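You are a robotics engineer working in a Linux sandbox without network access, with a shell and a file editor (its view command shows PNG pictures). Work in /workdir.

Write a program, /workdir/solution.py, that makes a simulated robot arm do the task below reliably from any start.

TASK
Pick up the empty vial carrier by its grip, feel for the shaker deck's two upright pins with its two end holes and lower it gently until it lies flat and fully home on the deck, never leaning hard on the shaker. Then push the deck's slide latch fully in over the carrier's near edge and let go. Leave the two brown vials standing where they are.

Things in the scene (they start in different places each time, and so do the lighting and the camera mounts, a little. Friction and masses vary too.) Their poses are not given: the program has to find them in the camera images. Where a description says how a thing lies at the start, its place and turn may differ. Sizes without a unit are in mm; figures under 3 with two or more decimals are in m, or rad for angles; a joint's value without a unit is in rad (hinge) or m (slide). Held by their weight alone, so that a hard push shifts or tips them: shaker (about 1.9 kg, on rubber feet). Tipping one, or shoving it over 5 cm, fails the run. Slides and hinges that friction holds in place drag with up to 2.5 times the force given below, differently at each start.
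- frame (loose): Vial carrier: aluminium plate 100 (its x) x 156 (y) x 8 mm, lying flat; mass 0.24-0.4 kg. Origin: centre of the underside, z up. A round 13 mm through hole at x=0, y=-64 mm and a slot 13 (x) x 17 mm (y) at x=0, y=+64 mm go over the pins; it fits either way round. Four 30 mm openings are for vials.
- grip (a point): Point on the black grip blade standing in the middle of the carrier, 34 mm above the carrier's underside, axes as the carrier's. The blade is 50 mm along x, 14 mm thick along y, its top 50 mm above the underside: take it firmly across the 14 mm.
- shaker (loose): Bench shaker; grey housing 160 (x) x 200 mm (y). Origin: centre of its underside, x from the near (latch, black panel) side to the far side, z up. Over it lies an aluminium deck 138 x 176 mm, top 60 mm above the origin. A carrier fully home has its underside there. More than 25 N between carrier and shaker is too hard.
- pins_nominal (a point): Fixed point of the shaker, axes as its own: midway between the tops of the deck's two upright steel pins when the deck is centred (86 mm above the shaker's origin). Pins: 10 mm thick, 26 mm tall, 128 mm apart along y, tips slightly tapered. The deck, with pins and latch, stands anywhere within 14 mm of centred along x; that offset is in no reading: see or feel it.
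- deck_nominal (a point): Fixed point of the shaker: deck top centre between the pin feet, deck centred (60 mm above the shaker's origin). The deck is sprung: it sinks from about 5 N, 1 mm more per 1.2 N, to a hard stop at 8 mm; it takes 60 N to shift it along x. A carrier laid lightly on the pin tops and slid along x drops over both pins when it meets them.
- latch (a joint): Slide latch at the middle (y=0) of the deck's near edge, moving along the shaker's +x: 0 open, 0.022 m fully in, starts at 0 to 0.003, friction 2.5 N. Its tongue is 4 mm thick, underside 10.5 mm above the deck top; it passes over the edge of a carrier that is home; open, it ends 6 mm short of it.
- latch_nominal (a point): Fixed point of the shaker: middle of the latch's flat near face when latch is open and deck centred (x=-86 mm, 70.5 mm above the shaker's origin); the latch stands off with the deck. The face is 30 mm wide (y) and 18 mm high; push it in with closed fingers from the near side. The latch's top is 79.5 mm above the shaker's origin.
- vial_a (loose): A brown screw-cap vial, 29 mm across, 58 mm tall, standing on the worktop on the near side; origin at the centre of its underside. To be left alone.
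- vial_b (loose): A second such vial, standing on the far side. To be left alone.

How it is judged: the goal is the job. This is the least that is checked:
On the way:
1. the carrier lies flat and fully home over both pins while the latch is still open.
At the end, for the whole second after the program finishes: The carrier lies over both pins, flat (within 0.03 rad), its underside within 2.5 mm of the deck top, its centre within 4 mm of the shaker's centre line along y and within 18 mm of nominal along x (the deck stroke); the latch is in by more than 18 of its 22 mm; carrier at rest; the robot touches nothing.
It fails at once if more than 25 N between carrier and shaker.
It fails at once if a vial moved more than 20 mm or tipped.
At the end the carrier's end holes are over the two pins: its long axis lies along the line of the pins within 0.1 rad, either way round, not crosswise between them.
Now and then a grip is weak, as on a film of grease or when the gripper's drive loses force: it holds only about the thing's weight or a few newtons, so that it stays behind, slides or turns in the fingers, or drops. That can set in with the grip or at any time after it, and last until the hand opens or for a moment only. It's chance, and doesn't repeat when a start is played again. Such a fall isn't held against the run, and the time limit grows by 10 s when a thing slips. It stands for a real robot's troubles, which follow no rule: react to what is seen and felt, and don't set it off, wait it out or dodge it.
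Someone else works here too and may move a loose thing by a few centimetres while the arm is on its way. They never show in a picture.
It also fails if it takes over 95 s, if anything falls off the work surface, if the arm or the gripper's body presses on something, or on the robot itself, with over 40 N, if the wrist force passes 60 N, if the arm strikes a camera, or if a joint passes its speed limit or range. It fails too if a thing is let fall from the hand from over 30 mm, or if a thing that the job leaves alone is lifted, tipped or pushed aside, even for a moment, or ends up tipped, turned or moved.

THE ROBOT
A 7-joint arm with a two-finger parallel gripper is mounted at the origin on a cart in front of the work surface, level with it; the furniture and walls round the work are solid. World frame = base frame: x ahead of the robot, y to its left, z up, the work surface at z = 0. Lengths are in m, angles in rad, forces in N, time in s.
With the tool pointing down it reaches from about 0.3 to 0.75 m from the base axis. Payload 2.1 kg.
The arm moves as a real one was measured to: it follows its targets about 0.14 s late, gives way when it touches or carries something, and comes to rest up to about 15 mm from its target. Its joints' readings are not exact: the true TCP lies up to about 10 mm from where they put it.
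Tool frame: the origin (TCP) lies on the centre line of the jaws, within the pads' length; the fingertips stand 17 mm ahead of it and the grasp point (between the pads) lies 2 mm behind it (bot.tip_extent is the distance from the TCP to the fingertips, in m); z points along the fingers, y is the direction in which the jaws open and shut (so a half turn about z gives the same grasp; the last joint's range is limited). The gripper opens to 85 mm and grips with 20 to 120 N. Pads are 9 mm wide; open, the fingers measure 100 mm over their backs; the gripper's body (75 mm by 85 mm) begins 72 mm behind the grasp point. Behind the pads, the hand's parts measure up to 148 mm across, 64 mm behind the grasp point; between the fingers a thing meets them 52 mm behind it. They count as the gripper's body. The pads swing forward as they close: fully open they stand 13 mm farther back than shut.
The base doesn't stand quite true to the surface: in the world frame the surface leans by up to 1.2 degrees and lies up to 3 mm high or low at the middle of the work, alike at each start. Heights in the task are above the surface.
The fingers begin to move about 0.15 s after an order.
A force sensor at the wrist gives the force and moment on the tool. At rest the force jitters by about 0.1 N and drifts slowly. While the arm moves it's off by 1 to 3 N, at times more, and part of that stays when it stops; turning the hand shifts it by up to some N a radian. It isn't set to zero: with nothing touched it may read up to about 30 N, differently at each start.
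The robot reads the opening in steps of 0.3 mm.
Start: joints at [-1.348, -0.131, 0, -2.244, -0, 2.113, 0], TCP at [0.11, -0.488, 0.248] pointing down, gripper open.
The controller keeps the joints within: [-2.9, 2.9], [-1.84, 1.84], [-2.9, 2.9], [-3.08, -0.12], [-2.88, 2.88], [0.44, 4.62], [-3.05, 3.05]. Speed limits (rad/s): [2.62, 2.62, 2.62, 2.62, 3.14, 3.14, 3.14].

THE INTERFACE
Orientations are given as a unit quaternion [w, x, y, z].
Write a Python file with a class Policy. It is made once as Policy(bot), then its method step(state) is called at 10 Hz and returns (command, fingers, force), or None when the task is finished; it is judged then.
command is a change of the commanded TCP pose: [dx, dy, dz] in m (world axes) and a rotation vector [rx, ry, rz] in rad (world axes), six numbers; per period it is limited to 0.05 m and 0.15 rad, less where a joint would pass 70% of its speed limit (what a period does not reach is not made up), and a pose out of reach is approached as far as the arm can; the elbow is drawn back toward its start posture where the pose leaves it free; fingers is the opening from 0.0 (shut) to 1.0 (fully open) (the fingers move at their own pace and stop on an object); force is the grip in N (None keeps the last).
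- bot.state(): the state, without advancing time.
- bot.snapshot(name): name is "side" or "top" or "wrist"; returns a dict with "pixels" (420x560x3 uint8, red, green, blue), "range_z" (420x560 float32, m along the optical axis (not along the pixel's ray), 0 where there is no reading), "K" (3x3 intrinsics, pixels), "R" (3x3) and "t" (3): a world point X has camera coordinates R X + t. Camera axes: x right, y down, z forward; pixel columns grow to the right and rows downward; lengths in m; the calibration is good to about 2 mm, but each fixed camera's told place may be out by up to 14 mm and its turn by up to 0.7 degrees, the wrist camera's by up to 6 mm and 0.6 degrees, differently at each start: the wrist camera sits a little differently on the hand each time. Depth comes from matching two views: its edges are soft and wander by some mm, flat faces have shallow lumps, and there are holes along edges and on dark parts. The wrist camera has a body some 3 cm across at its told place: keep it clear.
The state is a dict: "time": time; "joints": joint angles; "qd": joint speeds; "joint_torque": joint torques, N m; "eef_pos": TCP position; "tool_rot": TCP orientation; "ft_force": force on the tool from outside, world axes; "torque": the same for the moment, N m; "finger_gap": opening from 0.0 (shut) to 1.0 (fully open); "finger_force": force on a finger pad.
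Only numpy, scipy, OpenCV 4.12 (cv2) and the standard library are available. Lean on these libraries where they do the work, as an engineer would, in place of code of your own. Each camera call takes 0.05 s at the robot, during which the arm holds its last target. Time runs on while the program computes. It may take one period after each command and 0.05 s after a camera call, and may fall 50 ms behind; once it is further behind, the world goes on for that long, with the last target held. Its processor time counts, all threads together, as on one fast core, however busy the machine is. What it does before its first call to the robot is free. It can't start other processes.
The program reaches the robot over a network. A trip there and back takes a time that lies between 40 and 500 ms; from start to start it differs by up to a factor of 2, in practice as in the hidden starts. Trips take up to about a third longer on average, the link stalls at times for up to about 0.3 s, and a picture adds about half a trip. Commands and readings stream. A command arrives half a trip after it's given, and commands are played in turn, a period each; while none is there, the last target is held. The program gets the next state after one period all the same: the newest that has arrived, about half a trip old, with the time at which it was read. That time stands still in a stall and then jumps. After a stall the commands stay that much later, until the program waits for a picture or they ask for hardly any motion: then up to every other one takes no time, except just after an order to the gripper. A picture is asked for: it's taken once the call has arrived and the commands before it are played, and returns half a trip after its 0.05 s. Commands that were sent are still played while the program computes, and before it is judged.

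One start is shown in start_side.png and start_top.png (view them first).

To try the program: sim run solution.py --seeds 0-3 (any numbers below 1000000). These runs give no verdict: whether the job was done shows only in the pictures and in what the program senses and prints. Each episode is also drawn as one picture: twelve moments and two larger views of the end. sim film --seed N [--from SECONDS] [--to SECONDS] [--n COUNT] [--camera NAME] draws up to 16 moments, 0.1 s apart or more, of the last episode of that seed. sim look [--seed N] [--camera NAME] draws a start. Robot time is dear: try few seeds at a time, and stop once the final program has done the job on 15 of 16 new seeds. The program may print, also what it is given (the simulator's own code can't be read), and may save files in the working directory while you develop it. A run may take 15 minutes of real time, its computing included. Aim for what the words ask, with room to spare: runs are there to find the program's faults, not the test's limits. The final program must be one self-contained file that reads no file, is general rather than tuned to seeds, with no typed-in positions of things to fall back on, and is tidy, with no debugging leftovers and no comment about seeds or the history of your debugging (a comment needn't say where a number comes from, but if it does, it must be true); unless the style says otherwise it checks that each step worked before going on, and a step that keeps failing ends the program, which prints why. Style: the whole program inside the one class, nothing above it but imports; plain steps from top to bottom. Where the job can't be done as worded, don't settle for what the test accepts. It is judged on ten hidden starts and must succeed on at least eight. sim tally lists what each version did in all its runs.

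View /workdir/start_side.png

View /workdir/start_top.png

```bash
cd /workdir; ls -la; sim --help; sim run --help; sim look --help; sim film --help; nproc; python3 -c "import matplotlib; print(matplotlib.__version__)"
```

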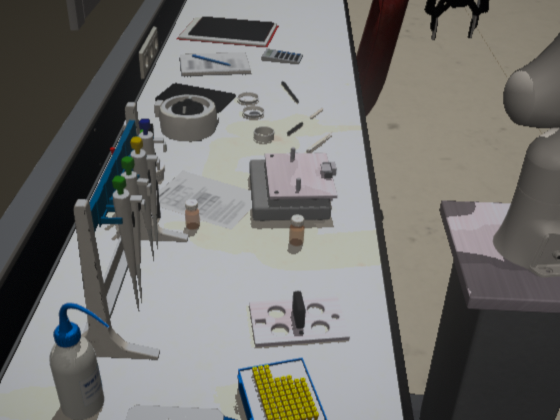

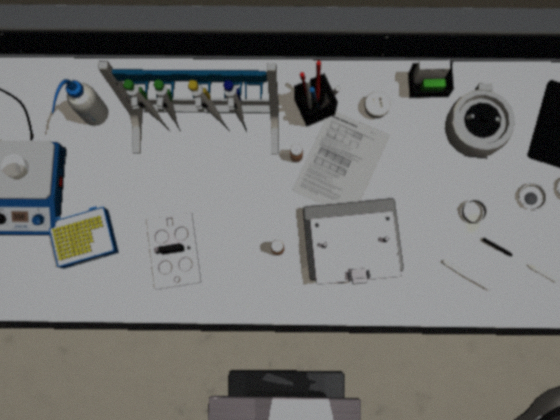

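```text
total 600
drwxr-xr-x  3 agent agent   4096 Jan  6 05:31 .
drwxr-xr-x 23 root  root    4096 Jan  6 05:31 ..
drwxr-xr-x  2 agent agent   4096 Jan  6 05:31 pics
-rw-r--r--  1 agent agent 253434 Jan  1  1970 start_side.png
-rw-r--r--  1 agent agent 347868 Jan  1  1970 start_top.png
usage: sim [-h] {run,look,film,tally} ...

positional arguments:
  {run,look,film,tally}

options:
  -h, --help            show this help message and exit
usage: sim run [-h] [--seeds SEEDS] [--film] program

positional arguments:
  program

options:
  -h, --help     show this help message and exit
  --seeds SEEDS
  --film
usage: sim look [-h] [--seed SEED] [--camera CAMERA]

options:
  -h, --help       show this help message and exit
  --seed SEED
  --camera CAMERA
usage: sim film [-h] [--seed SEED] [--from START] [--to STOP] [--n N]
                [--camera CAMERA]

options:
  -h, --help       show this help message and exit
  --seed SEED
  --from START
  --to STOP
  --n N
  --camera CAMERA
4
Traceback (most recent call last):
  File "<string>", line 1, in <module>
    import matplotlib; print(matplotlib.__version__)
    ^^^^^^^^^^^^^^^^^
ModuleNotFoundError: No module named 'matplotlib'
```

```bash
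cd /workdir; for s in 1 2 3 4 5 6; do sim look --seed $s --camera top; done; sim look --seed 1 --camera wrist; ls pics; python3 -c "import cv2,scipy,numpy,sys;print(cv2.__version__,scipy.__version__,numpy.__version__,sys.version)"
```

```text
picture: /workdir/pics/look_1.png
picture: /workdir/pics/look_2.png
picture: /workdir/pics/look_3.png
picture: /workdir/pics/look_4.png
picture: /workdir/pics/look_5.png
picture: /workdir/pics/look_6.png
picture: /workdir/pics/look_7.png
look_1.png
look_2.png
look_3.png
look_4.png
look_5.png
look_6.png
look_7.png
4.12.0 1.16.1 2.3.5 3.13.15 (main, Aug  5 2026, 12:25:43) [GCC 15.3.0]
```

```bash
cd /workdir; python3 -c "
import cv2,numpy as np
a=[cv2.imread(f'pics/look_{i}.png') for i in range(1,8)]
print([x.shape for x in a])
cv2.imwrite('m.png',np.vstack([np.hstack(a[0:3]),np.hstack(a[3:6])]))"
```

View /workdir/m.png

View /workdir/pics/look_7.png

```text
[(420, 560, 3), (420, 560, 3), (420, 560, 3), (420, 560, 3), (420, 560, 3), (420, 560, 3), (420, 560, 3)]
```

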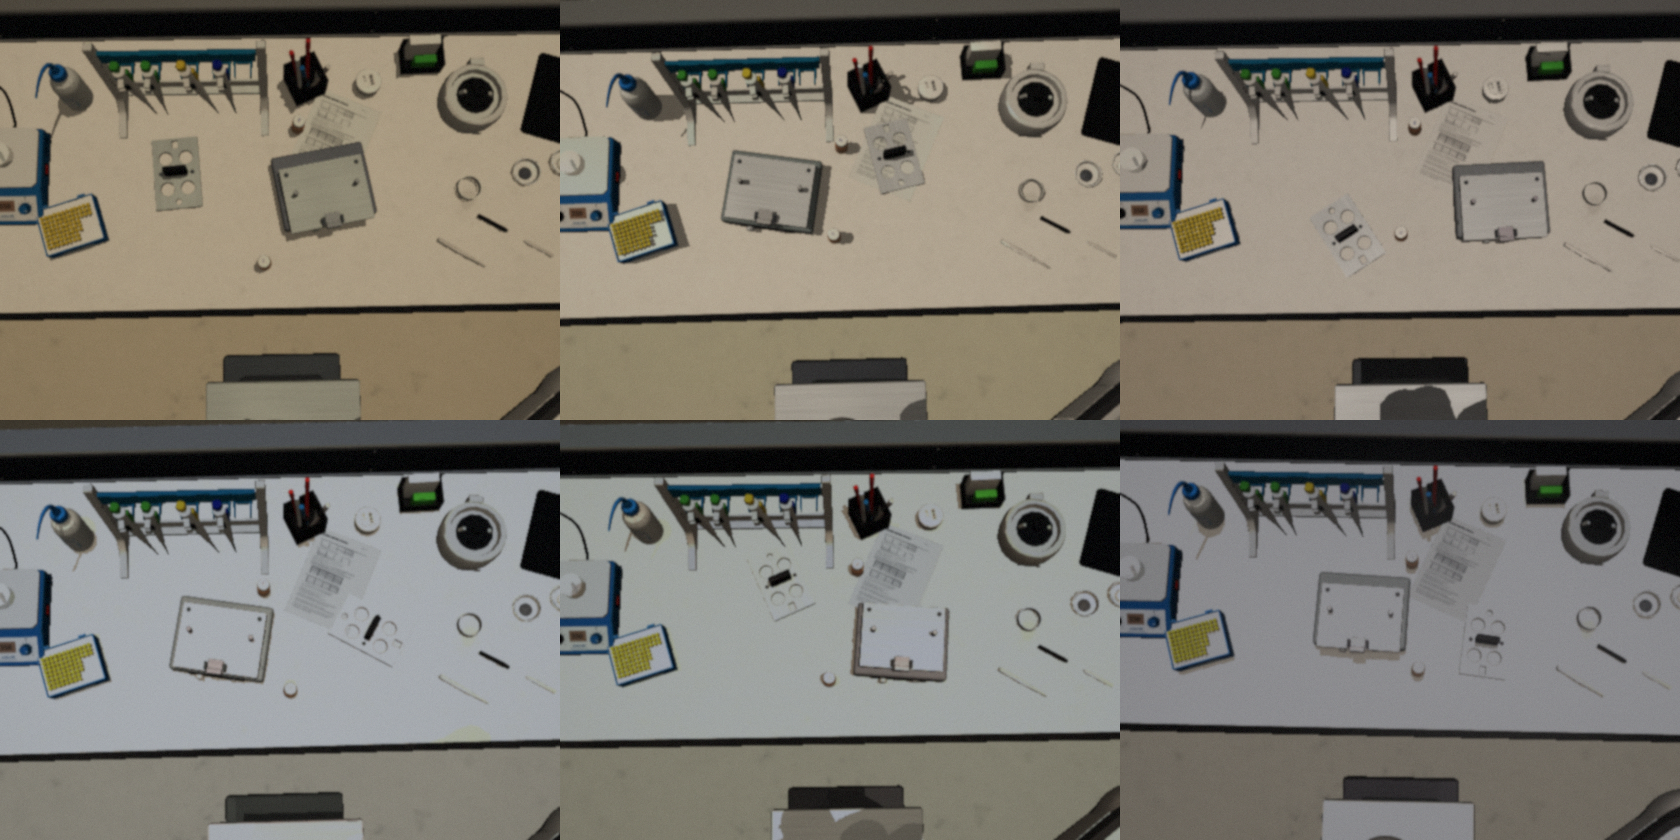

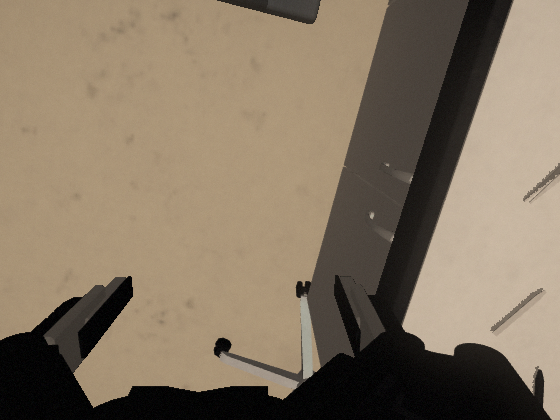

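```bash
cd /workdir; mkdir -p d; cat > probe.py <<'E'
import numpy as np, pickle, time
from scipy.spatial.transform import Rotation as Ro
class Policy:
    def __init__(s,bot):
        s.bot=bot; s.g=s.run()
    def step(s,st):
        s.st=st
        return next(s.g,None)
    def run(s):
        b=s.bot
        d={n:b.snapshot(n) for n in('top','side','wrist')}; d['st']=b.state()
        print(d['st'],b.tip_extent, dir(b))
        pickle.dump(d,open(f'/workdir/d/p{time.time_ns()}.pkl','wb'))
        yield np.zeros(6),1.0,None
E
sim run probe.py --seeds 0-3; ls d
```

```text
seed 0: ran (1.92 s)
  peaks (forces smoothed over 0.04 s; joint_speed as a share of its limit): {'wrist_N': 0.04, 'joint_speed': 0.0}
  printed:
    {'time': 0.45, 'joints': array([-1.34800250e+00, -1.31848959e-01, -3.39965879e-07, -2.24414587e+00,
            7.61425507e-06,  2.11248375e+00,  1.31277776e-05]), 'qd': array([ 0.00068686, -0.0002512 , -0.00326531,  0.00161906,  0.00029905,
           -0.00067304, -0.00125   ]), 'joint_torque': array([  0.38526535, -26.15019589,   0.30880303,  23.10902721,
             0.65861884,   2.39907752,  -0.03795851]), 'eef_pos': array([ 0.11045212, -0.4875234 ,  0.24846879]), 'tool_rot': array([ 5.57400144e-05,  7.81325247e-01, -6.24124067e-01,  7.50445659e-05]), 'ft_force': array([  4.31788152,   8.06474963, -13.55303233]), 'torque': array([ 0.27488325, -0.01806395,  0.0759652 ]), 'finger_force': 0.0, 'finger_gap': 0.9996955503512881} 0.017 ['PlanningError', '__class__', '__delattr__', '__dict__', '__dir__', '__doc__', '__eq__', '__format__', '__ge__', '__getattribute__', '__getstate__', '__gt__', '__hash__', '__init__', '__init_subclass__', '__le__', '__lt__', '__module__', '__ne__', '__new__', '__reduce__', '__reduce_ex__', '__repr__', '__setattr__', '__sizeof__', '__str__', '__subclasshook__', '__weakref__', 'snapshot', 'state', 'tip_extent']
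seed 1: ran (1.99 s)
  peaks (forces smoothed over 0.04 s; joint_speed as a share of its limit): {'wrist_N': 0.04, 'joint_speed': 0.0}
  printed:
    {'time': 0.4917, 'joints': array([-1.34799324e+00, -1.31886232e-01, -6.73155384e-08, -2.24411184e+00,
           -6.78540743e-06,  2.11247842e+00,  3.06627069e-06]), 'qd': array([ 0.00016878,  0.00140647, -0.00050316,  0.00043341,  0.00043013,
            0.00028558,  0.00164927]), 'joint_torque': array([  0.40834735, -26.17022418,   0.31055937,  23.14858505,
             0.73153162,   2.40661049,  -0.05401244]), 'eef_pos': array([ 0.11045745, -0.48753814,  0.24850259]), 'tool_rot': array([ 8.11599866e-05,  7.81333673e-01, -6.24113511e-01,  9.69541402e-05]), 'ft_force': array([ 1.19575922, -7.93986192, -3.64670535]), 'torque': array([ 0.02090907, -0.01225288,  0.01979197]), 'finger_force': 0.0, 'finger_gap': 0.9996955503512881} 0.017 ['PlanningError', '__class__', '__delattr__', '__dict__', '__dir__', '__doc__', '__eq__', '__format__', '__ge__', '__getattribute__', '__getstate__', '__gt__', '__hash__', '__init__', '__init_subclass__', '__le__', '__lt__', '__module__', '__ne__', '__new__', '__reduce__', '__reduce_ex__', '__repr__', '__setattr__', '__sizeof__', '__str__', '__subclasshook__', '__weakref__', 'snapshot', 'state', 'tip_extent']
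seed 2: ran (2.08 s)
  peaks (forces smoothed over 0.04 s; joint_speed as a share of its limit): {'wrist_N': 0.04, 'joint_speed': 0.0}
  printed:
    {'time': 0.6, 'joints': array([-1.34800990e+00, -1.31859710e-01, -5.04627639e-06, -2.24412769e+00,
           -2.29339763e-05,  2.11249637e+00,  1.23480586e-05]), 'qd': array([-0.00054581, -0.00092041, -0.00011334, -0.00021452, -0.00204124,
           -0.00015735,  0.00076559]), 'joint_torque': array([  0.38995784, -26.17031121,   0.35450665,  23.13767645,
             0.69771064,   2.3680518 ,  -0.04199706]), 'eef_pos': array([ 0.11044309, -0.48753764,  0.24848363]), 'tool_rot': array([ 7.86910700e-05,  7.81326638e-01, -6.24122321e-01,  8.33008628e-05]), 'ft_force': array([ -0.2628121 ,  -3.02305194, -11.86798194]), 'torque': array([ 0.05731147, -0.18306193,  0.05035559]), 'finger_force': 0.0, 'finger_gap': 0.9996955503512881} 0.017 ['PlanningError', '__class__', '__delattr__', '__dict__', '__dir__', '__doc__', '__eq__', '__format__', '__ge__', '__getattribute__', '__getstate__', '__gt__', '__hash__', '__init__', '__init_subclass__', '__le__', '__lt__', '__module__', '__ne__', '__new__', '__reduce__', '__reduce_ex__', '__repr__', '__setattr__', '__sizeof__', '__str__', '__subclasshook__', '__weakref__', 'snapshot', 'state', 'tip_extent']
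seed 3: ran (1.98 s)
  peaks (forces smoothed over 0.04 s; joint_speed as a share of its limit): {'wrist_N': 0.04, 'joint_speed': 0.0}
  printed:
    {'time': 0.5, 'joints': array([-1.34799084e+00, -1.31837516e-01,  1.63851804e-06, -2.24412540e+00,
            1.64937032e-05,  2.11249051e+00,  9.13818710e-06]), 'qd': array([-1.28677968e-03, -5.69735532e-04,  1.36828070e-05, -1.36881044e-03,
           -1.58207164e-03, -5.89503148e-04,  1.67328368e-03]), 'joint_torque': array([ 4.34161615e-01, -2.61481110e+01,  3.71733640e-01,  2.31454493e+01,
            6.78269756e-01,  2.38257794e+00, -2.49834978e-02]), 'eef_pos': array([ 0.1104625 , -0.48753058,  0.24847307]), 'tool_rot': array([ 5.77929711e-05,  7.81329315e-01, -6.24118972e-01,  8.35027269e-05]), 'ft_force': array([ 3.80831093, -0.03105623,  0.29461844]), 'torque': array([-0.00444056, -0.05343784,  0.03299927]), 'finger_force': 0.0, 'finger_gap': 0.9996955503512881} 0.017 ['PlanningError', '__class__', '__delattr__', '__dict__', '__dir__', '__doc__', '__eq__', '__format__', '__ge__', '__getattribute__', '__getstate__', '__gt__', '__hash__', '__init__', '__init_subclass__', '__le__', '__lt__', '__module__', '__ne__', '__new__', '__reduce__', '__reduce_ex__', '__repr__', '__setattr__', '__sizeof__', '__str__', '__subclasshook__', '__weakref__', 'snapshot', 'state', 'tip_extent']
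seed 0 drawn, picture: /workdir/pics/film_4_0.png
seed 1 drawn, picture: /workdir/pics/film_4_1.png
seed 2 drawn, picture: /workdir/pics/film_4_2.png
seed 3 drawn, picture: /workdir/pics/film_4_3.png
4 run
p1799213562912463858.pkl
p1799213562984256120.pkl
p1799213563077712707.pkl
p1799213563578019444.pkl
```

```bash
cd /workdir; cat > v.py <<'E'
import pickle,glob,numpy as np,cv2
from scipy.spatial.transform import Rotation as Ro
np.set_printoptions(precision=4,suppress=True)
def cloud(s):
    z=s['range_z'];v,u=np.mgrid[:420,:560];K=s['K']
    P=np.stack([(u-K[0,2])/K[0,0]*z,(v-K[1,2])/K[1,1]*z,z],-1)
    return (P-s['t'])@s['R']
def hm(s,lo=-.02,hi=.1):
    P=cloud(s);c=cv2.applyColorMap(np.clip((P[...,2]-lo)/(hi-lo)*255,0,255).astype('u1'),cv2.COLORMAP_TURBO);c[s['range_z']==0]=0;return c
if __name__=='__main__':
  rows=[]
  for f in sorted(glob.glob('d/p*.pkl')):
    d=pickle.load(open(f,'rb'))
    for n in('top','side','wrist'):
        s=d[n];print(n,s['K'][[0,1,0,1],[0,1,2,2]],-s['R'].T@s['t'],s['R'][2])
    R=Ro.from_quat(d['st']['tool_rot'],scalar_first=True).as_matrix();s=d['wrist']
    print(R.T@(-s['R'].T@s['t']-d['st']['eef_pos']));print(R.T@s['R'].T)
    rows.append(np.hstack([d['top']['pixels'][...,::-1],hm(d['top']),hm(d['side'])]))
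  cv2.imwrite('m.png',np.vstack(rows[:3]))
E
python3 v.py
```

View /workdir/m.png

```text
top [641.0603 641.0603 283.3664 211.1596] [ 0.3024 -0.0008  1.3966] [ 0.1529 -0.0013 -0.9882]
side [679.9437 679.9437 271.62   204.9403] [0.4651 1.1183 0.7993] [ 0.0392 -0.8374 -0.5451]
wrist [401.8284 401.8284 273.5467 212.5202] [ 0.109  -0.4167  0.4028] [ 0.054  -0.2388 -0.9696]
[-0.0693 -0.0142 -0.1543]
[[ 0.0002  0.9696  0.2447]
 [-1.      0.0002  0.0001]
 [ 0.0001 -0.2447  0.9696]]
top [641.0603 641.0603 283.3664 211.1596] [0.2943 0.0105 1.3657] [ 0.1461 -0.001  -0.9893]
side [679.9437 679.9437 271.62   204.9403] [0.4835 1.1173 0.8044] [ 0.0115 -0.8393 -0.5435]
wrist [401.8284 401.8284 273.5467 212.5202] [ 0.109  -0.4167  0.4028] [ 0.054  -0.2388 -0.9696]
[-0.0693 -0.0142 -0.1543]
[[ 0.0002  0.9696  0.2446]
 [-1.      0.0002  0.0001]
 [ 0.     -0.2446  0.9696]]
top [641.0603 641.0603 283.3664 211.1596] [ 0.2882 -0.0009  1.4036] [ 0.1689  0.0049 -0.9856]
side [679.9437 679.9437 271.62   204.9403] [0.4908 1.1171 0.8008] [ 0.0357 -0.8351 -0.5489]
wrist [401.8284 401.8284 273.5467 212.5202] [ 0.109  -0.4167  0.4028] [ 0.054  -0.2388 -0.9696]
[-0.0694 -0.0142 -0.1543]
[[ 0.0002  0.9696  0.2446]
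 [-1.      0.0002  0.0001]
 [ 0.     -0.2446  0.9696]]
top [641.0603 641.0603 283.3664 211.1596] [0.3046 0.0182 1.3763] [ 0.1696 -0.0019 -0.9855]
side [679.9437 679.9437 271.62   204.9403] [0.4653 1.1131 0.7805] [ 0.0289 -0.8451 -0.5338]
wrist [401.8284 401.8284 273.5467 212.5202] [ 0.109  -0.4167  0.4028] [ 0.054  -0.2388 -0.9696]
[-0.0693 -0.0142 -0.1543]
[[ 0.0002  0.9696  0.2447]
 [-1.      0.0002  0.0001]
 [ 0.0001 -0.2447  0.9696]]
```

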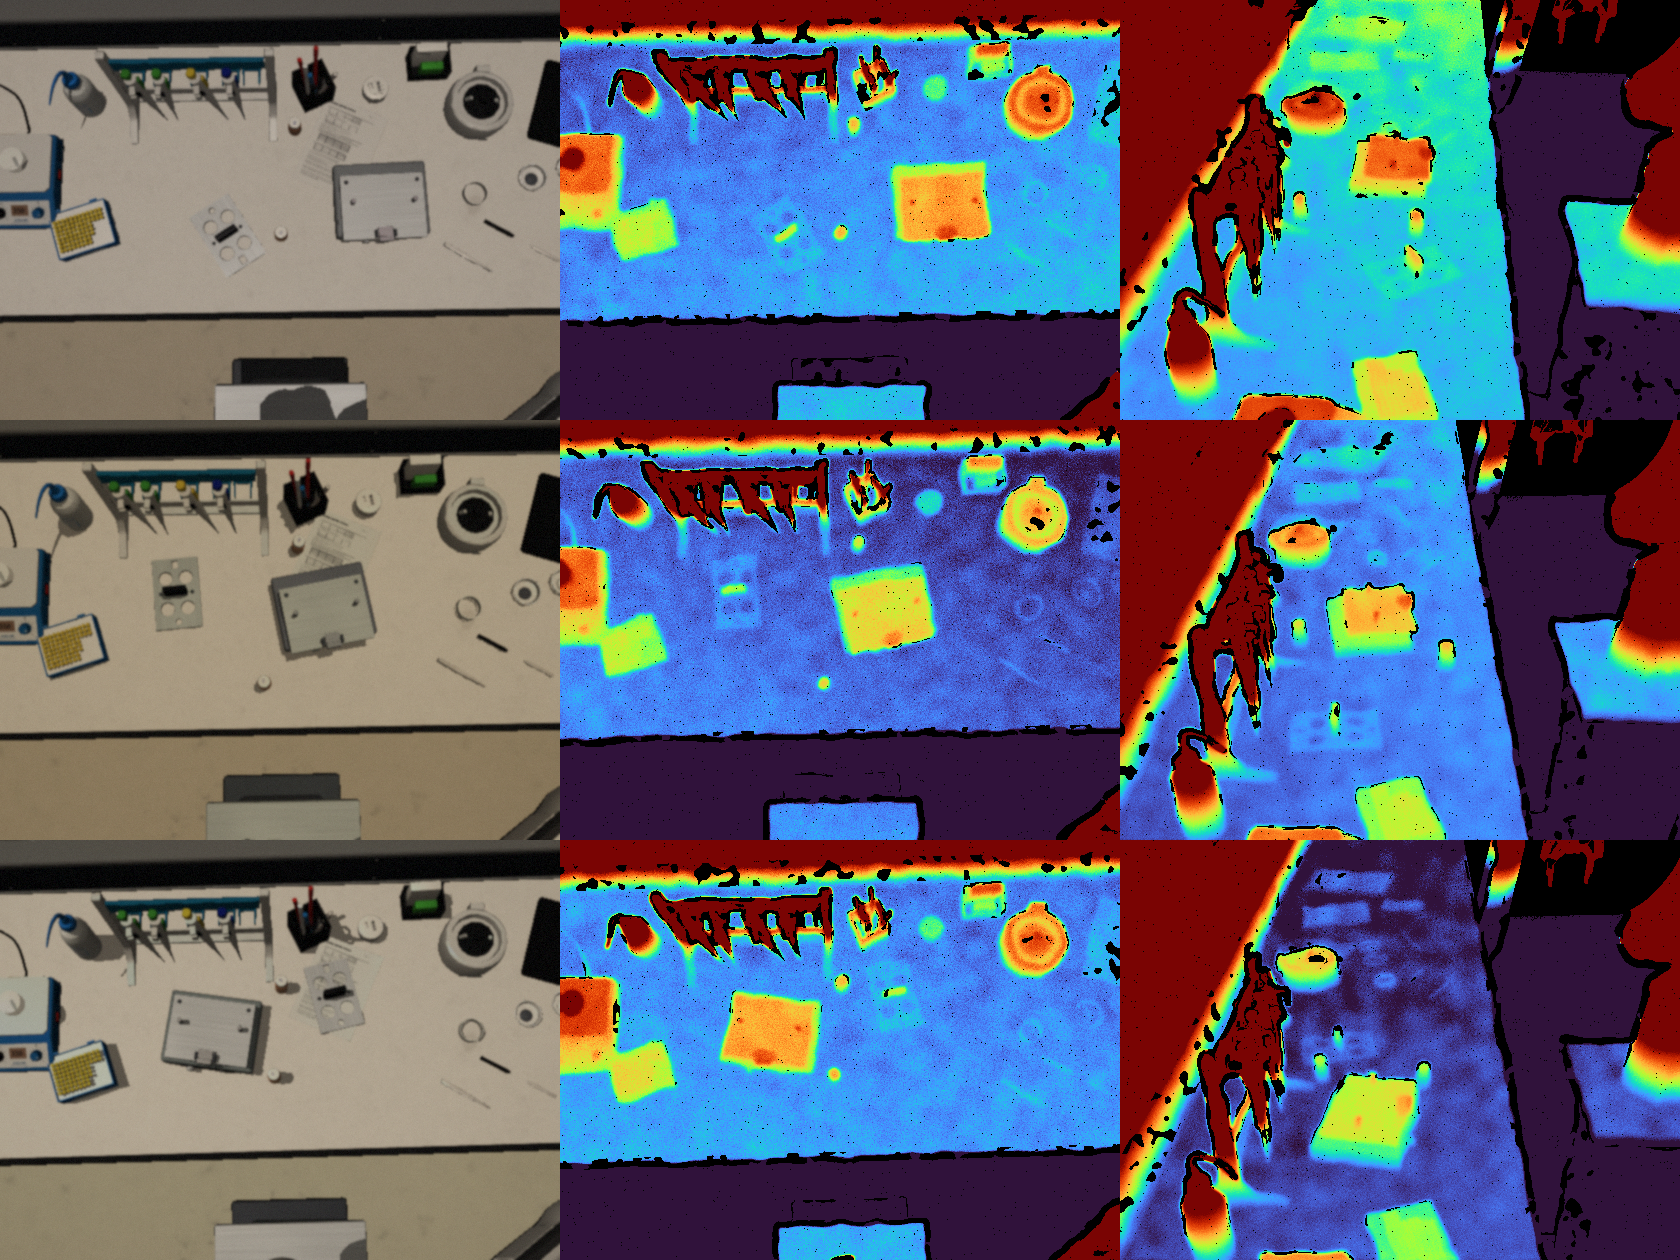

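```bash
cd /workdir; cat > c.py <<'E'
from v import *
from scipy import ndimage as ni
def plane(P):
    k=np.abs(P[:,2]-np.median(P[:,2]))<.02
    A=np.c_[P[:,:2],np.ones(len(P))]
    for tol in(.01,.006,.004,.004):
        c=np.linalg.lstsq(A[k],P[k,2],rcond=None)[0];k=np.abs(A@c-P[:,2])<tol
    return c
def coarse(s):
    P=cloud(s);ok=s['range_z']>0
    r=np.hypot(P[...,0],P[...,1])
    reach=ok&(r>.25)&(r<.8)&(np.abs(P[...,2])<.15)&(P[...,0]>.25)
    c=plane(P[reach&(np.abs(P[...,2])<.035)][::5])
    h=P[...,2]-P[...,:2]@c[:2]-c[2]
    h=cv2.medianBlur(np.where(ok,h,0).astype('f4'),3)
    g=s['pixels'].mean(2); white=np.median(g[reach])
    lab,n=ni.label(reach&(h>.025))
    out=[]
    for i,sl in enumerate(ni.find_objects(lab)):
        m=lab[sl]==i+1
        if m.sum()<20: continue
        (x,y),(a,b),an=cv2.minAreaRect(P[sl][m][:,:2].astype('f4'))
        an=np.radians(an)
        if a<b:a,b,an=b,a,an+np.pi/2
        out.append((x,y,a,b,an,np.percentile(h[sl][m],50),np.percentile(h[sl][m],90),np.median(g[sl][m])/white))
    return c,np.array(out)
if __name__=='__main__':
  for f in sorted(glob.glob('d/p*.pkl')):
    d=pickle.load(open(f,'rb'));c,o=coarse(d['top']);print(c);print(o)
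E
python3 c.py
```

```text
[-0.0195 -0.0079  0.0129]
[[ 0.7709 -0.0846  0.0721  0.054   1.5657  0.0621  0.1215  0.0721]
 [ 0.7704  0.0451  0.0829  0.0379  1.1736  0.0706  0.1203  0.5349]
 [ 0.7587  0.1882  0.0458  0.0104  0.7315  0.074   0.0977  0.6212]
 [ 0.7738  0.1379  0.0264  0.0258  0.3437  0.073   0.0825  0.5502]
 [ 0.7692 -0.2052  0.0297  0.0074  1.2901  0.0295  0.0312  1.0862]
 [ 0.7386  0.2389  0.0472  0.0109  0.7556  0.1037  0.1397  0.4716]
 [ 0.7289  0.137   0.0184  0.013   2.0834  0.1119  0.1418  0.4323]
 [ 0.7292  0.2679  0.022   0.0117  0.2209  0.115   0.1435  0.4563]
 [ 0.6842 -0.3959  0.0882  0.0186  1.0395  0.0567  0.0723  0.4367]
 [ 0.7069 -0.0272  0.0415  0.0244  3.1272  0.0474  0.0591  0.9389]
 [ 0.4933  0.4745  0.2329  0.1942  0.8212  0.0452  0.0762  0.6485]
 [ 0.5329 -0.2121  0.2051  0.1741  1.6264  0.0589  0.0635  0.9563]
 [ 0.4674  0.1212  0.0547  0.0181  2.2076  0.039   0.0465  0.2074]
 [ 0.4665  0.0056  0.0273  0.026   2.6992  0.0496  0.0571  1.0262]]
[-0.0164  0.0093  0.0024]
[[ 0.7831 -0.027   0.0395  0.0155  0.3508  0.0965  0.1325  0.3049]
 [ 0.7786 -0.0723  0.0364  0.0352  1.4701  0.1021  0.1218  0.1457]
 [ 0.762   0.0739  0.0874  0.0536  1.31    0.0769  0.1304  0.6166]
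 [ 0.7602 -0.0361  0.1007  0.0551  1.1762  0.052   0.0698  0.0291]
 [ 0.7545  0.1606  0.0544  0.0325  0.3274  0.0731  0.1298  0.6143]
 [ 0.7656 -0.1802  0.0494  0.0268  1.3401  0.0292  0.0316  1.0269]
 [ 0.7472  0.2124  0.0629  0.0191  0.7934  0.0718  0.1001  0.5874]
 [ 0.7236  0.2958  0.0417  0.0179  0.7231  0.1144  0.1484  0.5269]
 [ 0.7218  0.1136  0.016   0.0086  3.1311  0.1234  0.1477  0.417 ]
 [ 0.7163  0.2529  0.0163  0.0108  2.607   0.1321  0.149   0.3879]
 [ 0.7224  0.1682  0.0279  0.0129  0.9275  0.1337  0.1528  0.4159]
 [ 0.6843 -0.377   0.1169  0.0367  1.0761  0.0624  0.0727  0.5628]
 [ 0.6841 -0.0251  0.032   0.0238  3.1164  0.0465  0.0567  0.9327]
 [ 0.5415 -0.0787  0.2033  0.1743  1.7727  0.0584  0.0628  0.8543]
 [ 0.4883  0.49    0.2201  0.1668  0.865   0.0451  0.0717  0.6435]
 [ 0.5897  0.2428  0.0524  0.0223  1.6931  0.0393  0.0458  0.0897]
 [ 0.3837  0.0526  0.0249  0.023   0.0015  0.0446  0.0581  0.9798]]
[-0.0107  0.0034  0.0089]
[[ 0.7913 -0.0482  0.0199  0.0147  1.5646  0.1211  0.1343  0.2526]
 [ 0.7867 -0.0637  0.0687  0.0492  1.8955  0.0533  0.07    0.0377]
 [ 0.7743  0.0629  0.079   0.0469  1.4672  0.0681  0.1227  0.4465]
 [ 0.7778  0.1448  0.0254  0.0181  1.7891  0.0772  0.0962  0.3816]
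 [ 0.7445  0.2476  0.0355  0.0217  0.5813  0.0929  0.1319  0.6143]
 [ 0.7507  0.1652  0.0493  0.0104  0.6852  0.1026  0.135   0.7725]
 [ 0.7398  0.2792  0.0211  0.0123  0.7574  0.1015  0.1354  0.5094]
 [ 0.6915 -0.3881  0.0762  0.0141  1.0423  0.0553  0.0717  0.4403]
 [ 0.6762  0.009   0.0311  0.0289  0.6278  0.0487  0.0575  0.9308]
 [ 0.6543 -0.1147  0.0413  0.0182  1.7082  0.0395  0.0444  0.0734]
 [ 0.5694  0.1631  0.2056  0.1688  1.3969  0.0598  0.0637  0.9015]
 [ 0.5049  0.4811  0.2276  0.1723  0.9765  0.0463  0.0625  0.6101]
 [ 0.615   0.4971  0.0163  0.0034  0.0401  0.0374  0.0388  0.1635]
 [ 0.4741  0.0279  0.0269  0.0247  0.7378  0.0469  0.0566  1.0063]]
[-0.017   0.0017  0.0122]
[[ 0.7895 -0.05    0.0264  0.0233  1.2397  0.1145  0.136   0.3651]
 [ 0.7803 -0.0832  0.0579  0.04    1.6517  0.063   0.1158  0.0696]
 [ 0.772   0.0526  0.0814  0.0461  1.1021  0.0709  0.1221  0.546 ]
 [ 0.7877 -0.0342  0.0336  0.0125  0.6049  0.0473  0.0579  0.0364]
 [ 0.7612  0.1444  0.058   0.0288  2.8207  0.0782  0.1311  0.5846]
 [ 0.7721 -0.1957  0.0304  0.0064  1.3337  0.0288  0.0302  1.0096]
 [ 0.7391  0.275   0.0191  0.0117  0.6049  0.1104  0.14    0.4604]
 [ 0.6852 -0.3925  0.084   0.0203  1.0542  0.0568  0.0722  0.5139]
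 [ 0.5998  0.2141  0.2044  0.1659  1.3741  0.0589  0.0627  1.0236]
 [ 0.6517 -0.0184  0.0339  0.0215  3.1023  0.0435  0.0541  0.9657]
 [ 0.5047  0.4791  0.2205  0.1821  0.9007  0.0461  0.0691  0.6424]
 [ 0.6075 -0.1387  0.0524  0.0219  1.0422  0.0416  0.0461  0.1071]
 [ 0.4181 -0.0208  0.0269  0.0255  0.0063  0.0489  0.0582  1.    ]]
```

```bash
cd /workdir; cat > probe.py <<'E'
import numpy as np, pickle, time, cv2
from scipy import ndimage as ni
from scipy.spatial.transform import Rotation as Ro
E
sed -n '/^def cloud/,/return (P/p' v.py >> probe.py; sed -n '/^def plane/,/return c,np/p' c.py >> probe.py; cat >> probe.py <<'E'
def down(y): return Ro.from_euler('xz',[np.pi,y])
class Policy:
    def __init__(s,bot):
        s.bot=bot; s.g=s.run(); s.log=[]; s.d={}; s.f=1.0; s.F=60; s.tag=''
    def step(s,st):
        s.st=st
        c=next(s.g,None)
        if c is None:
            s.d['log']=s.log
            pickle.dump(s.d,open(f'/workdir/d/q{time.time_ns()}.pkl','wb'));return None
        s.log.append((st,s.p.copy(),s.R.as_quat(),s.tag))
        return c,s.f,s.F
    def wait(s,n):
        for _ in range(n): yield np.zeros(6)
    def move(s,p,yaw,v=.25,w=.9):
        p0,R0=s.p.copy(),s.R; dp=np.array(p)-p0; dr=(down(yaw)*R0.inv()).as_rotvec()
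        n=max(4,int(np.ceil(15*max(np.linalg.norm(dp)/v,np.linalg.norm(dr)/w))))
        u=np.diff((1-np.cos(np.linspace(0,np.pi,n+1)))/2)
        for k in u:
            s.p=s.p+k*dp; s.R=Ro.from_rotvec(k*dr)*s.R
            yield np.r_[k*dp,k*dr]
    def snap(s,n):
        yield from s.wait(12)
        s.d[n]=s.bot.snapshot('wrist'); s.d[n]['st']=s.bot.state()
        st=s.d[n]['st']
        print(n,round(st['time'],1),np.round((st['eef_pos']-s.p)*1e3,1),np.round((Ro.from_quat(st['tool_rot'],scalar_first=True)*s.R.inv()).as_rotvec(),4),np.round(st['ft_force'],1),np.round(st['joints'],2),round(st['finger_gap'],3),round(st['finger_force'],1))
    def run(s):
        b=s.bot
        s.p=s.st['eef_pos'].copy(); s.R=Ro.from_quat(s.st['tool_rot'],scalar_first=True)
        s.d['top']=b.snapshot('top');s.d['side']=b.snapshot('side')
        c,o=coarse(s.d['top'])
        sh=o[np.argmin(abs(o[:,2]-.204)+abs(o[:,3]-.17)+5*abs(o[:,5]-.059))]
        bl=o[np.argmin(abs(o[:,2]-.052)+abs(o[:,3]-.02)+3*abs(o[:,6]-.046)+.03*bl_(o))]
        sy=(sh[4])%np.pi-np.pi/2; by=(bl[4]+np.pi/2)%np.pi-np.pi/2
        print(sh,bl)
        yield from s.move([.4,-.3,.25],-.6,.35)
        yield from s.move([sh[0],sh[1],.17],sy); yield from s.snap('sh0')
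        yield from s.move([bl[0],bl[1],.17],by)
        yield from s.move([bl[0],bl[1],.12],by); yield from s.snap('c0')
        P=cloud(s.d['c0']);m=(np.hypot(P[...,0]-bl[0],P[...,1]-bl[1])<.06)&(P[...,2]>.035)&(P[...,2]<.07)&(s.d['c0']['pixels'].mean(2)<50)
        if m.sum()>50: 
            print(m.sum(),P[m].mean(0)); bl[:2]=P[m].mean(0)[:2]
        bl[:2]-=(s.st['eef_pos']-s.p)[:2]
        s.f=.7
        yield from s.move([bl[0],bl[1],.08],by); yield from s.snap('c1')
        yield from s.move([bl[0],bl[1],.036],by,.08); yield from s.snap('c2')
        s.f=0; yield from s.snap('c3')
        yield from s.move([bl[0],bl[1],.17],by,.15); yield from s.snap('c4')
        e=np.array([np.cos(sy),np.sin(sy)])
        yield from s.move([*(sh[:2]+.06*e),.17],sy); yield from s.snap('s1')
        yield from s.move([*(sh[:2]+.06*e),.145],sy); yield from s.snap('s2')
        yield from s.move([*(sh[:2]),.145],sy); yield from s.snap('s3')
        s.tag='ramp'
        for d in([1,0,0],[-1,0,0],[0,1,0],[0,-1,0],[0,0,1],[0,0,-1]):
            for i in range(20):
                dp=np.array(d)*.0005; s.p=s.p+dp; yield np.r_[dp,0,0,0]
            yield from s.wait(10)
        s.tag='touch'
        f0=s.st['ft_force'].copy()
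        for i in range(100):
            if s.st['ft_force'][2]-f0[2]>7: break
            dp=np.array([0,0,-.0006]); s.p=s.p+dp; yield np.r_[dp,0,0,0]
        yield from s.snap('s4')
def bl_(o): return o[:,7]
E
sim run probe.py --seeds 0-2
```

```text
seed 0: ran (52.42 s)
  peaks (forces smoothed over 0.04 s; joint_speed as a share of its limit): {'wrist_N': 4.86, 'joint_speed': 0.42}
  printed:
    [0.59978211 0.21407741 0.20440497 0.1658943  1.37410097 0.05888946
     0.0627345  1.0235546 ] [ 0.60752618 -0.13873924  0.05240907  0.02194596  1.04222863  0.04157196
      0.04612119  0.10706638]
    sh0 6.5 [-0.6 -3.9 -4.7] [-0.0091 -0.0077 -0.0026] [ -1.5   5.8 -13.7] [ 0.15  0.35  0.21 -1.84 -0.1   2.19  0.61] 1.0 0.0
    c0 10.6 [-1.2 -1.  -6.3] [-0.011   0.0125 -0.0073] [ -1.2  -0.4 -13.4] [-0.25  0.39  0.03 -1.91 -0.03  2.3  -1.23] 1.0 0.0
    1820 [ 0.59973352 -0.13931567  0.05179747]
    c1 12.3 [-0.7 -1.5 -3.9] [-0.0087  0.011  -0.0072] [ -1.4  -0.4 -13.5] [-0.25  0.44  0.02 -1.95 -0.03  2.38 -1.24] 0.699 0.0
    c2 14.6 [-1.4 -1.  -1.5] [-0.0072  0.0098 -0.0068] [ -1.4  -0.2 -13.6] [-0.24  0.52  0.02 -1.96 -0.03  2.47 -1.24] 0.699 0.0
    c3 15.9 [-0.7 -1.2 -1. ] [-0.0075  0.0075 -0.007 ] [ -1.7  -0.4 -13.2] [-0.24  0.51  0.02 -1.96 -0.03  2.47 -1.24] 0.143 59.0
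    c4 18.7 [ -0.1  -2.4 -12.9] [-0.0127  0.0068 -0.0086] [ -1.4  -0.4 -16.9] [-0.24  0.31  0.02 -1.92 -0.02  2.22 -1.24] 0.143 58.6
    s1 22.1 [-3.4 -5.  -9. ] [-0.009  -0.0007  0.0189] [ -1.7   6.2 -16.6] [ 0.29  0.51  0.01 -1.61 -0.02  2.11  0.48] 0.143 58.6
    s2 24.0 [ -3.3  -4.8 -10.3] [-0.0123  0.0128  0.0191] [ -1.6   5.9 -16.5] [ 0.29  0.55  0.01 -1.61 -0.02  2.14  0.48] 0.143 58.6
    s3 25.7 [  4.   -0.3 -11.6] [-0.0138  0.0134  0.0184] [ -1.6   6.1 -16.7] [ 0.33  0.42  0.01 -1.82 -0.02  2.22  0.53] 0.143 58.6
    s4 51.1 [2.5 0.2 9.5] [-0.0101 -0.0064  0.0106] [-2.1  5.2 -9.2] [ 0.35  0.42 -0.   -1.85 -0.01  2.28  0.54] 0.143 59.4
seed 1: ran (51.85 s)
  peaks (forces smoothed over 0.04 s; joint_speed as a share of its limit): {'wrist_N': 4.68, 'joint_speed': 0.39}
  printed:
    [ 0.54145843 -0.07867372  0.20330274  0.17431179  1.77269451  0.05837297
      0.06279158  0.85426009] [0.58971453 0.24281329 0.05235541 0.02232712 1.69310038 0.0393335
     0.04576697 0.0896861 ]
    sh0 4.9 [-5.8  1.  -1.7] [ 0.0001  0.0057 -0.0144] [ 2.  -2.6 -3.4] [-0.37  0.09  0.23 -2.2  -0.03  2.28 -0.31] 1.0 0.0
    c0 9.5 [ 0.  -2.2 -6.8] [-0.0016  0.0095  0.0125] [ 0.9 -7.9 -3.4] [ 0.33  0.43  0.06 -1.85 -0.03  2.28  1.84] 1.0 0.0
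    1646 [0.59740786 0.21826936 0.05203354]
    c1 11.3 [ 0.  -1.4 -4.5] [-0.0129  0.0039 -0.0084] [ 1.3 -7.9 -3.3] [ 0.33  0.49  0.03 -1.87 -0.03  2.35  1.83] 0.699 0.0
    c2 13.6 [ 0.2 -2.7 -1.8] [-0.0106  0.0041 -0.008 ] [ 0.8 -7.7 -3.1] [ 0.33  0.56  0.02 -1.87 -0.03  2.43  1.83] 0.699 0.0
    c3 14.9 [ 0.8 -2.4 -1.2] [-0.0095  0.0019 -0.0083] [ 1.1 -7.7 -2.6] [ 0.33  0.56  0.02 -1.87 -0.03  2.43  1.83] 0.143 59.3
    c4 17.7 [  2.1  -2.8 -12.5] [-0.0126 -0.0022 -0.0097] [ 0.8 -7.7 -6.2] [ 0.34  0.37  0.02 -1.83 -0.02  2.2   1.82] 0.143 58.8
    s1 21.9 [  1.   -0.4 -11.9] [-0.0161  0.0205 -0.0071] [ 2.  -2.7 -6.4] [-0.11  0.29  0.   -1.95 -0.02  2.22 -0.29] 0.143 58.8
    s2 23.7 [-2.   0.2 -7. ] [-0.0156  0.0175 -0.0061] [ 2.1 -2.5 -6.2] [-0.11  0.31  0.   -1.98 -0.02  2.27 -0.29] 0.143 58.8
    s3 25.5 [  2.6  -1.5 -10.1] [-0.0147  0.0223 -0.0064] [ 2.3 -2.7 -6.4] [-0.12  0.18 -0.02 -2.17 -0.02  2.33 -0.32] 0.143 58.8
    s4 50.5 [-0.2  1.5  8.3] [-0.0139  0.0081 -0.0031] [ 0.9 -2.7  1.2] [-0.13  0.19 -0.01 -2.21 -0.02  2.39 -0.32] 0.143 59.5
seed 2: ran (52.68 s)
  peaks (forces smoothed over 0.04 s; joint_speed as a share of its limit): {'wrist_N': 12.52, 'joint_speed': 0.24}; upsets: ['frame was moved 19 mm at 7.8 s']
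  printed:
    [0.56937051 0.16305462 0.20564814 0.16883625 1.39692999 0.05984095
     0.06369215 0.90146751] [ 0.65434682 -0.11472993  0.0413345   0.01815053  1.70824923  0.03951769
      0.04438596  0.07337526]
    sh0 6.4 [-1.4 -4.4 -3.6] [-0.0096 -0.0082  0.0059] [ -0.3  -1.7 -11.7] [ 0.05  0.23  0.24 -2.03 -0.08  2.25  0.5 ] 1.0 0.0
    c0 10.4 [-1.  1. -7.] [-0.0041  0.0105  0.0161] [ -0.5  -3.2 -11.8] [-0.11  0.51 -0.07 -1.73  0.04  2.23  1.22] 1.0 0.0
    1693 [ 0.66152162 -0.12886898  0.04797118]
    c1 12.2 [-3.4  3.9 -3. ] [ 0.0025  0.0034 -0.0021] [ -0.3  -3.  -11.9] [-0.15  0.58 -0.05 -1.72  0.04  2.29  1.22] 0.699 0.0
    c2 14.5 [-4.4  4.  -2.3] [0.0039 0.008  0.0012] [ -0.2  -3.2 -11.7] [-0.16  0.65 -0.03 -1.72  0.03  2.36  1.22] 0.699 0.0
    c3 15.9 [-3.9  3.9 -2. ] [0.0038 0.0071 0.0029] [ -0.6  -3.  -12. ] [-0.16  0.65 -0.03 -1.72  0.03  2.36  1.22] 0.143 59.1
    c4 18.7 [  1.7   3.5 -12. ] [0.0077 0.0004 0.0061] [ -0.4  -3.1 -14.3] [-0.17  0.48 -0.03 -1.65  0.02  2.13  1.22] 0.143 58.9
    s1 22.3 [ -2.4  -3.4 -12.9] [-0.0143  0.0137 -0.0093] [ -0.4  -1.5 -14.2] [ 0.12  0.4   0.14 -1.78 -0.08  2.16  0.47] 0.14 61.1
    s2 24.1 [-0.9 -3.1 -8.4] [-0.0145  0.012  -0.0091] [ -0.6  -1.6 -13.8] [ 0.17  0.43  0.07 -1.79 -0.05  2.21  0.45] 0.14 61.1
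    s3 25.9 [  4.2  -2.5 -10.6] [-0.013   0.0153  0.0118] [ -0.4  -1.7 -14.3] [ 0.23  0.3   0.05 -2.   -0.03  2.28  0.46] 0.14 61.1
    s4 51.3 [ 2.2 -1.1 10.1] [-0.0091 -0.0034  0.0048] [-1.4 -2.1 -6.6] [ 0.27  0.3   0.   -2.04 -0.02  2.34  0.46] 0.14 62.1
seed 0 drawn, picture: /workdir/pics/film_7_0.png
seed 1 drawn, picture: /workdir/pics/film_7_1.png
seed 2 drawn, picture: /workdir/pics/film_7_2.png
3 run
```

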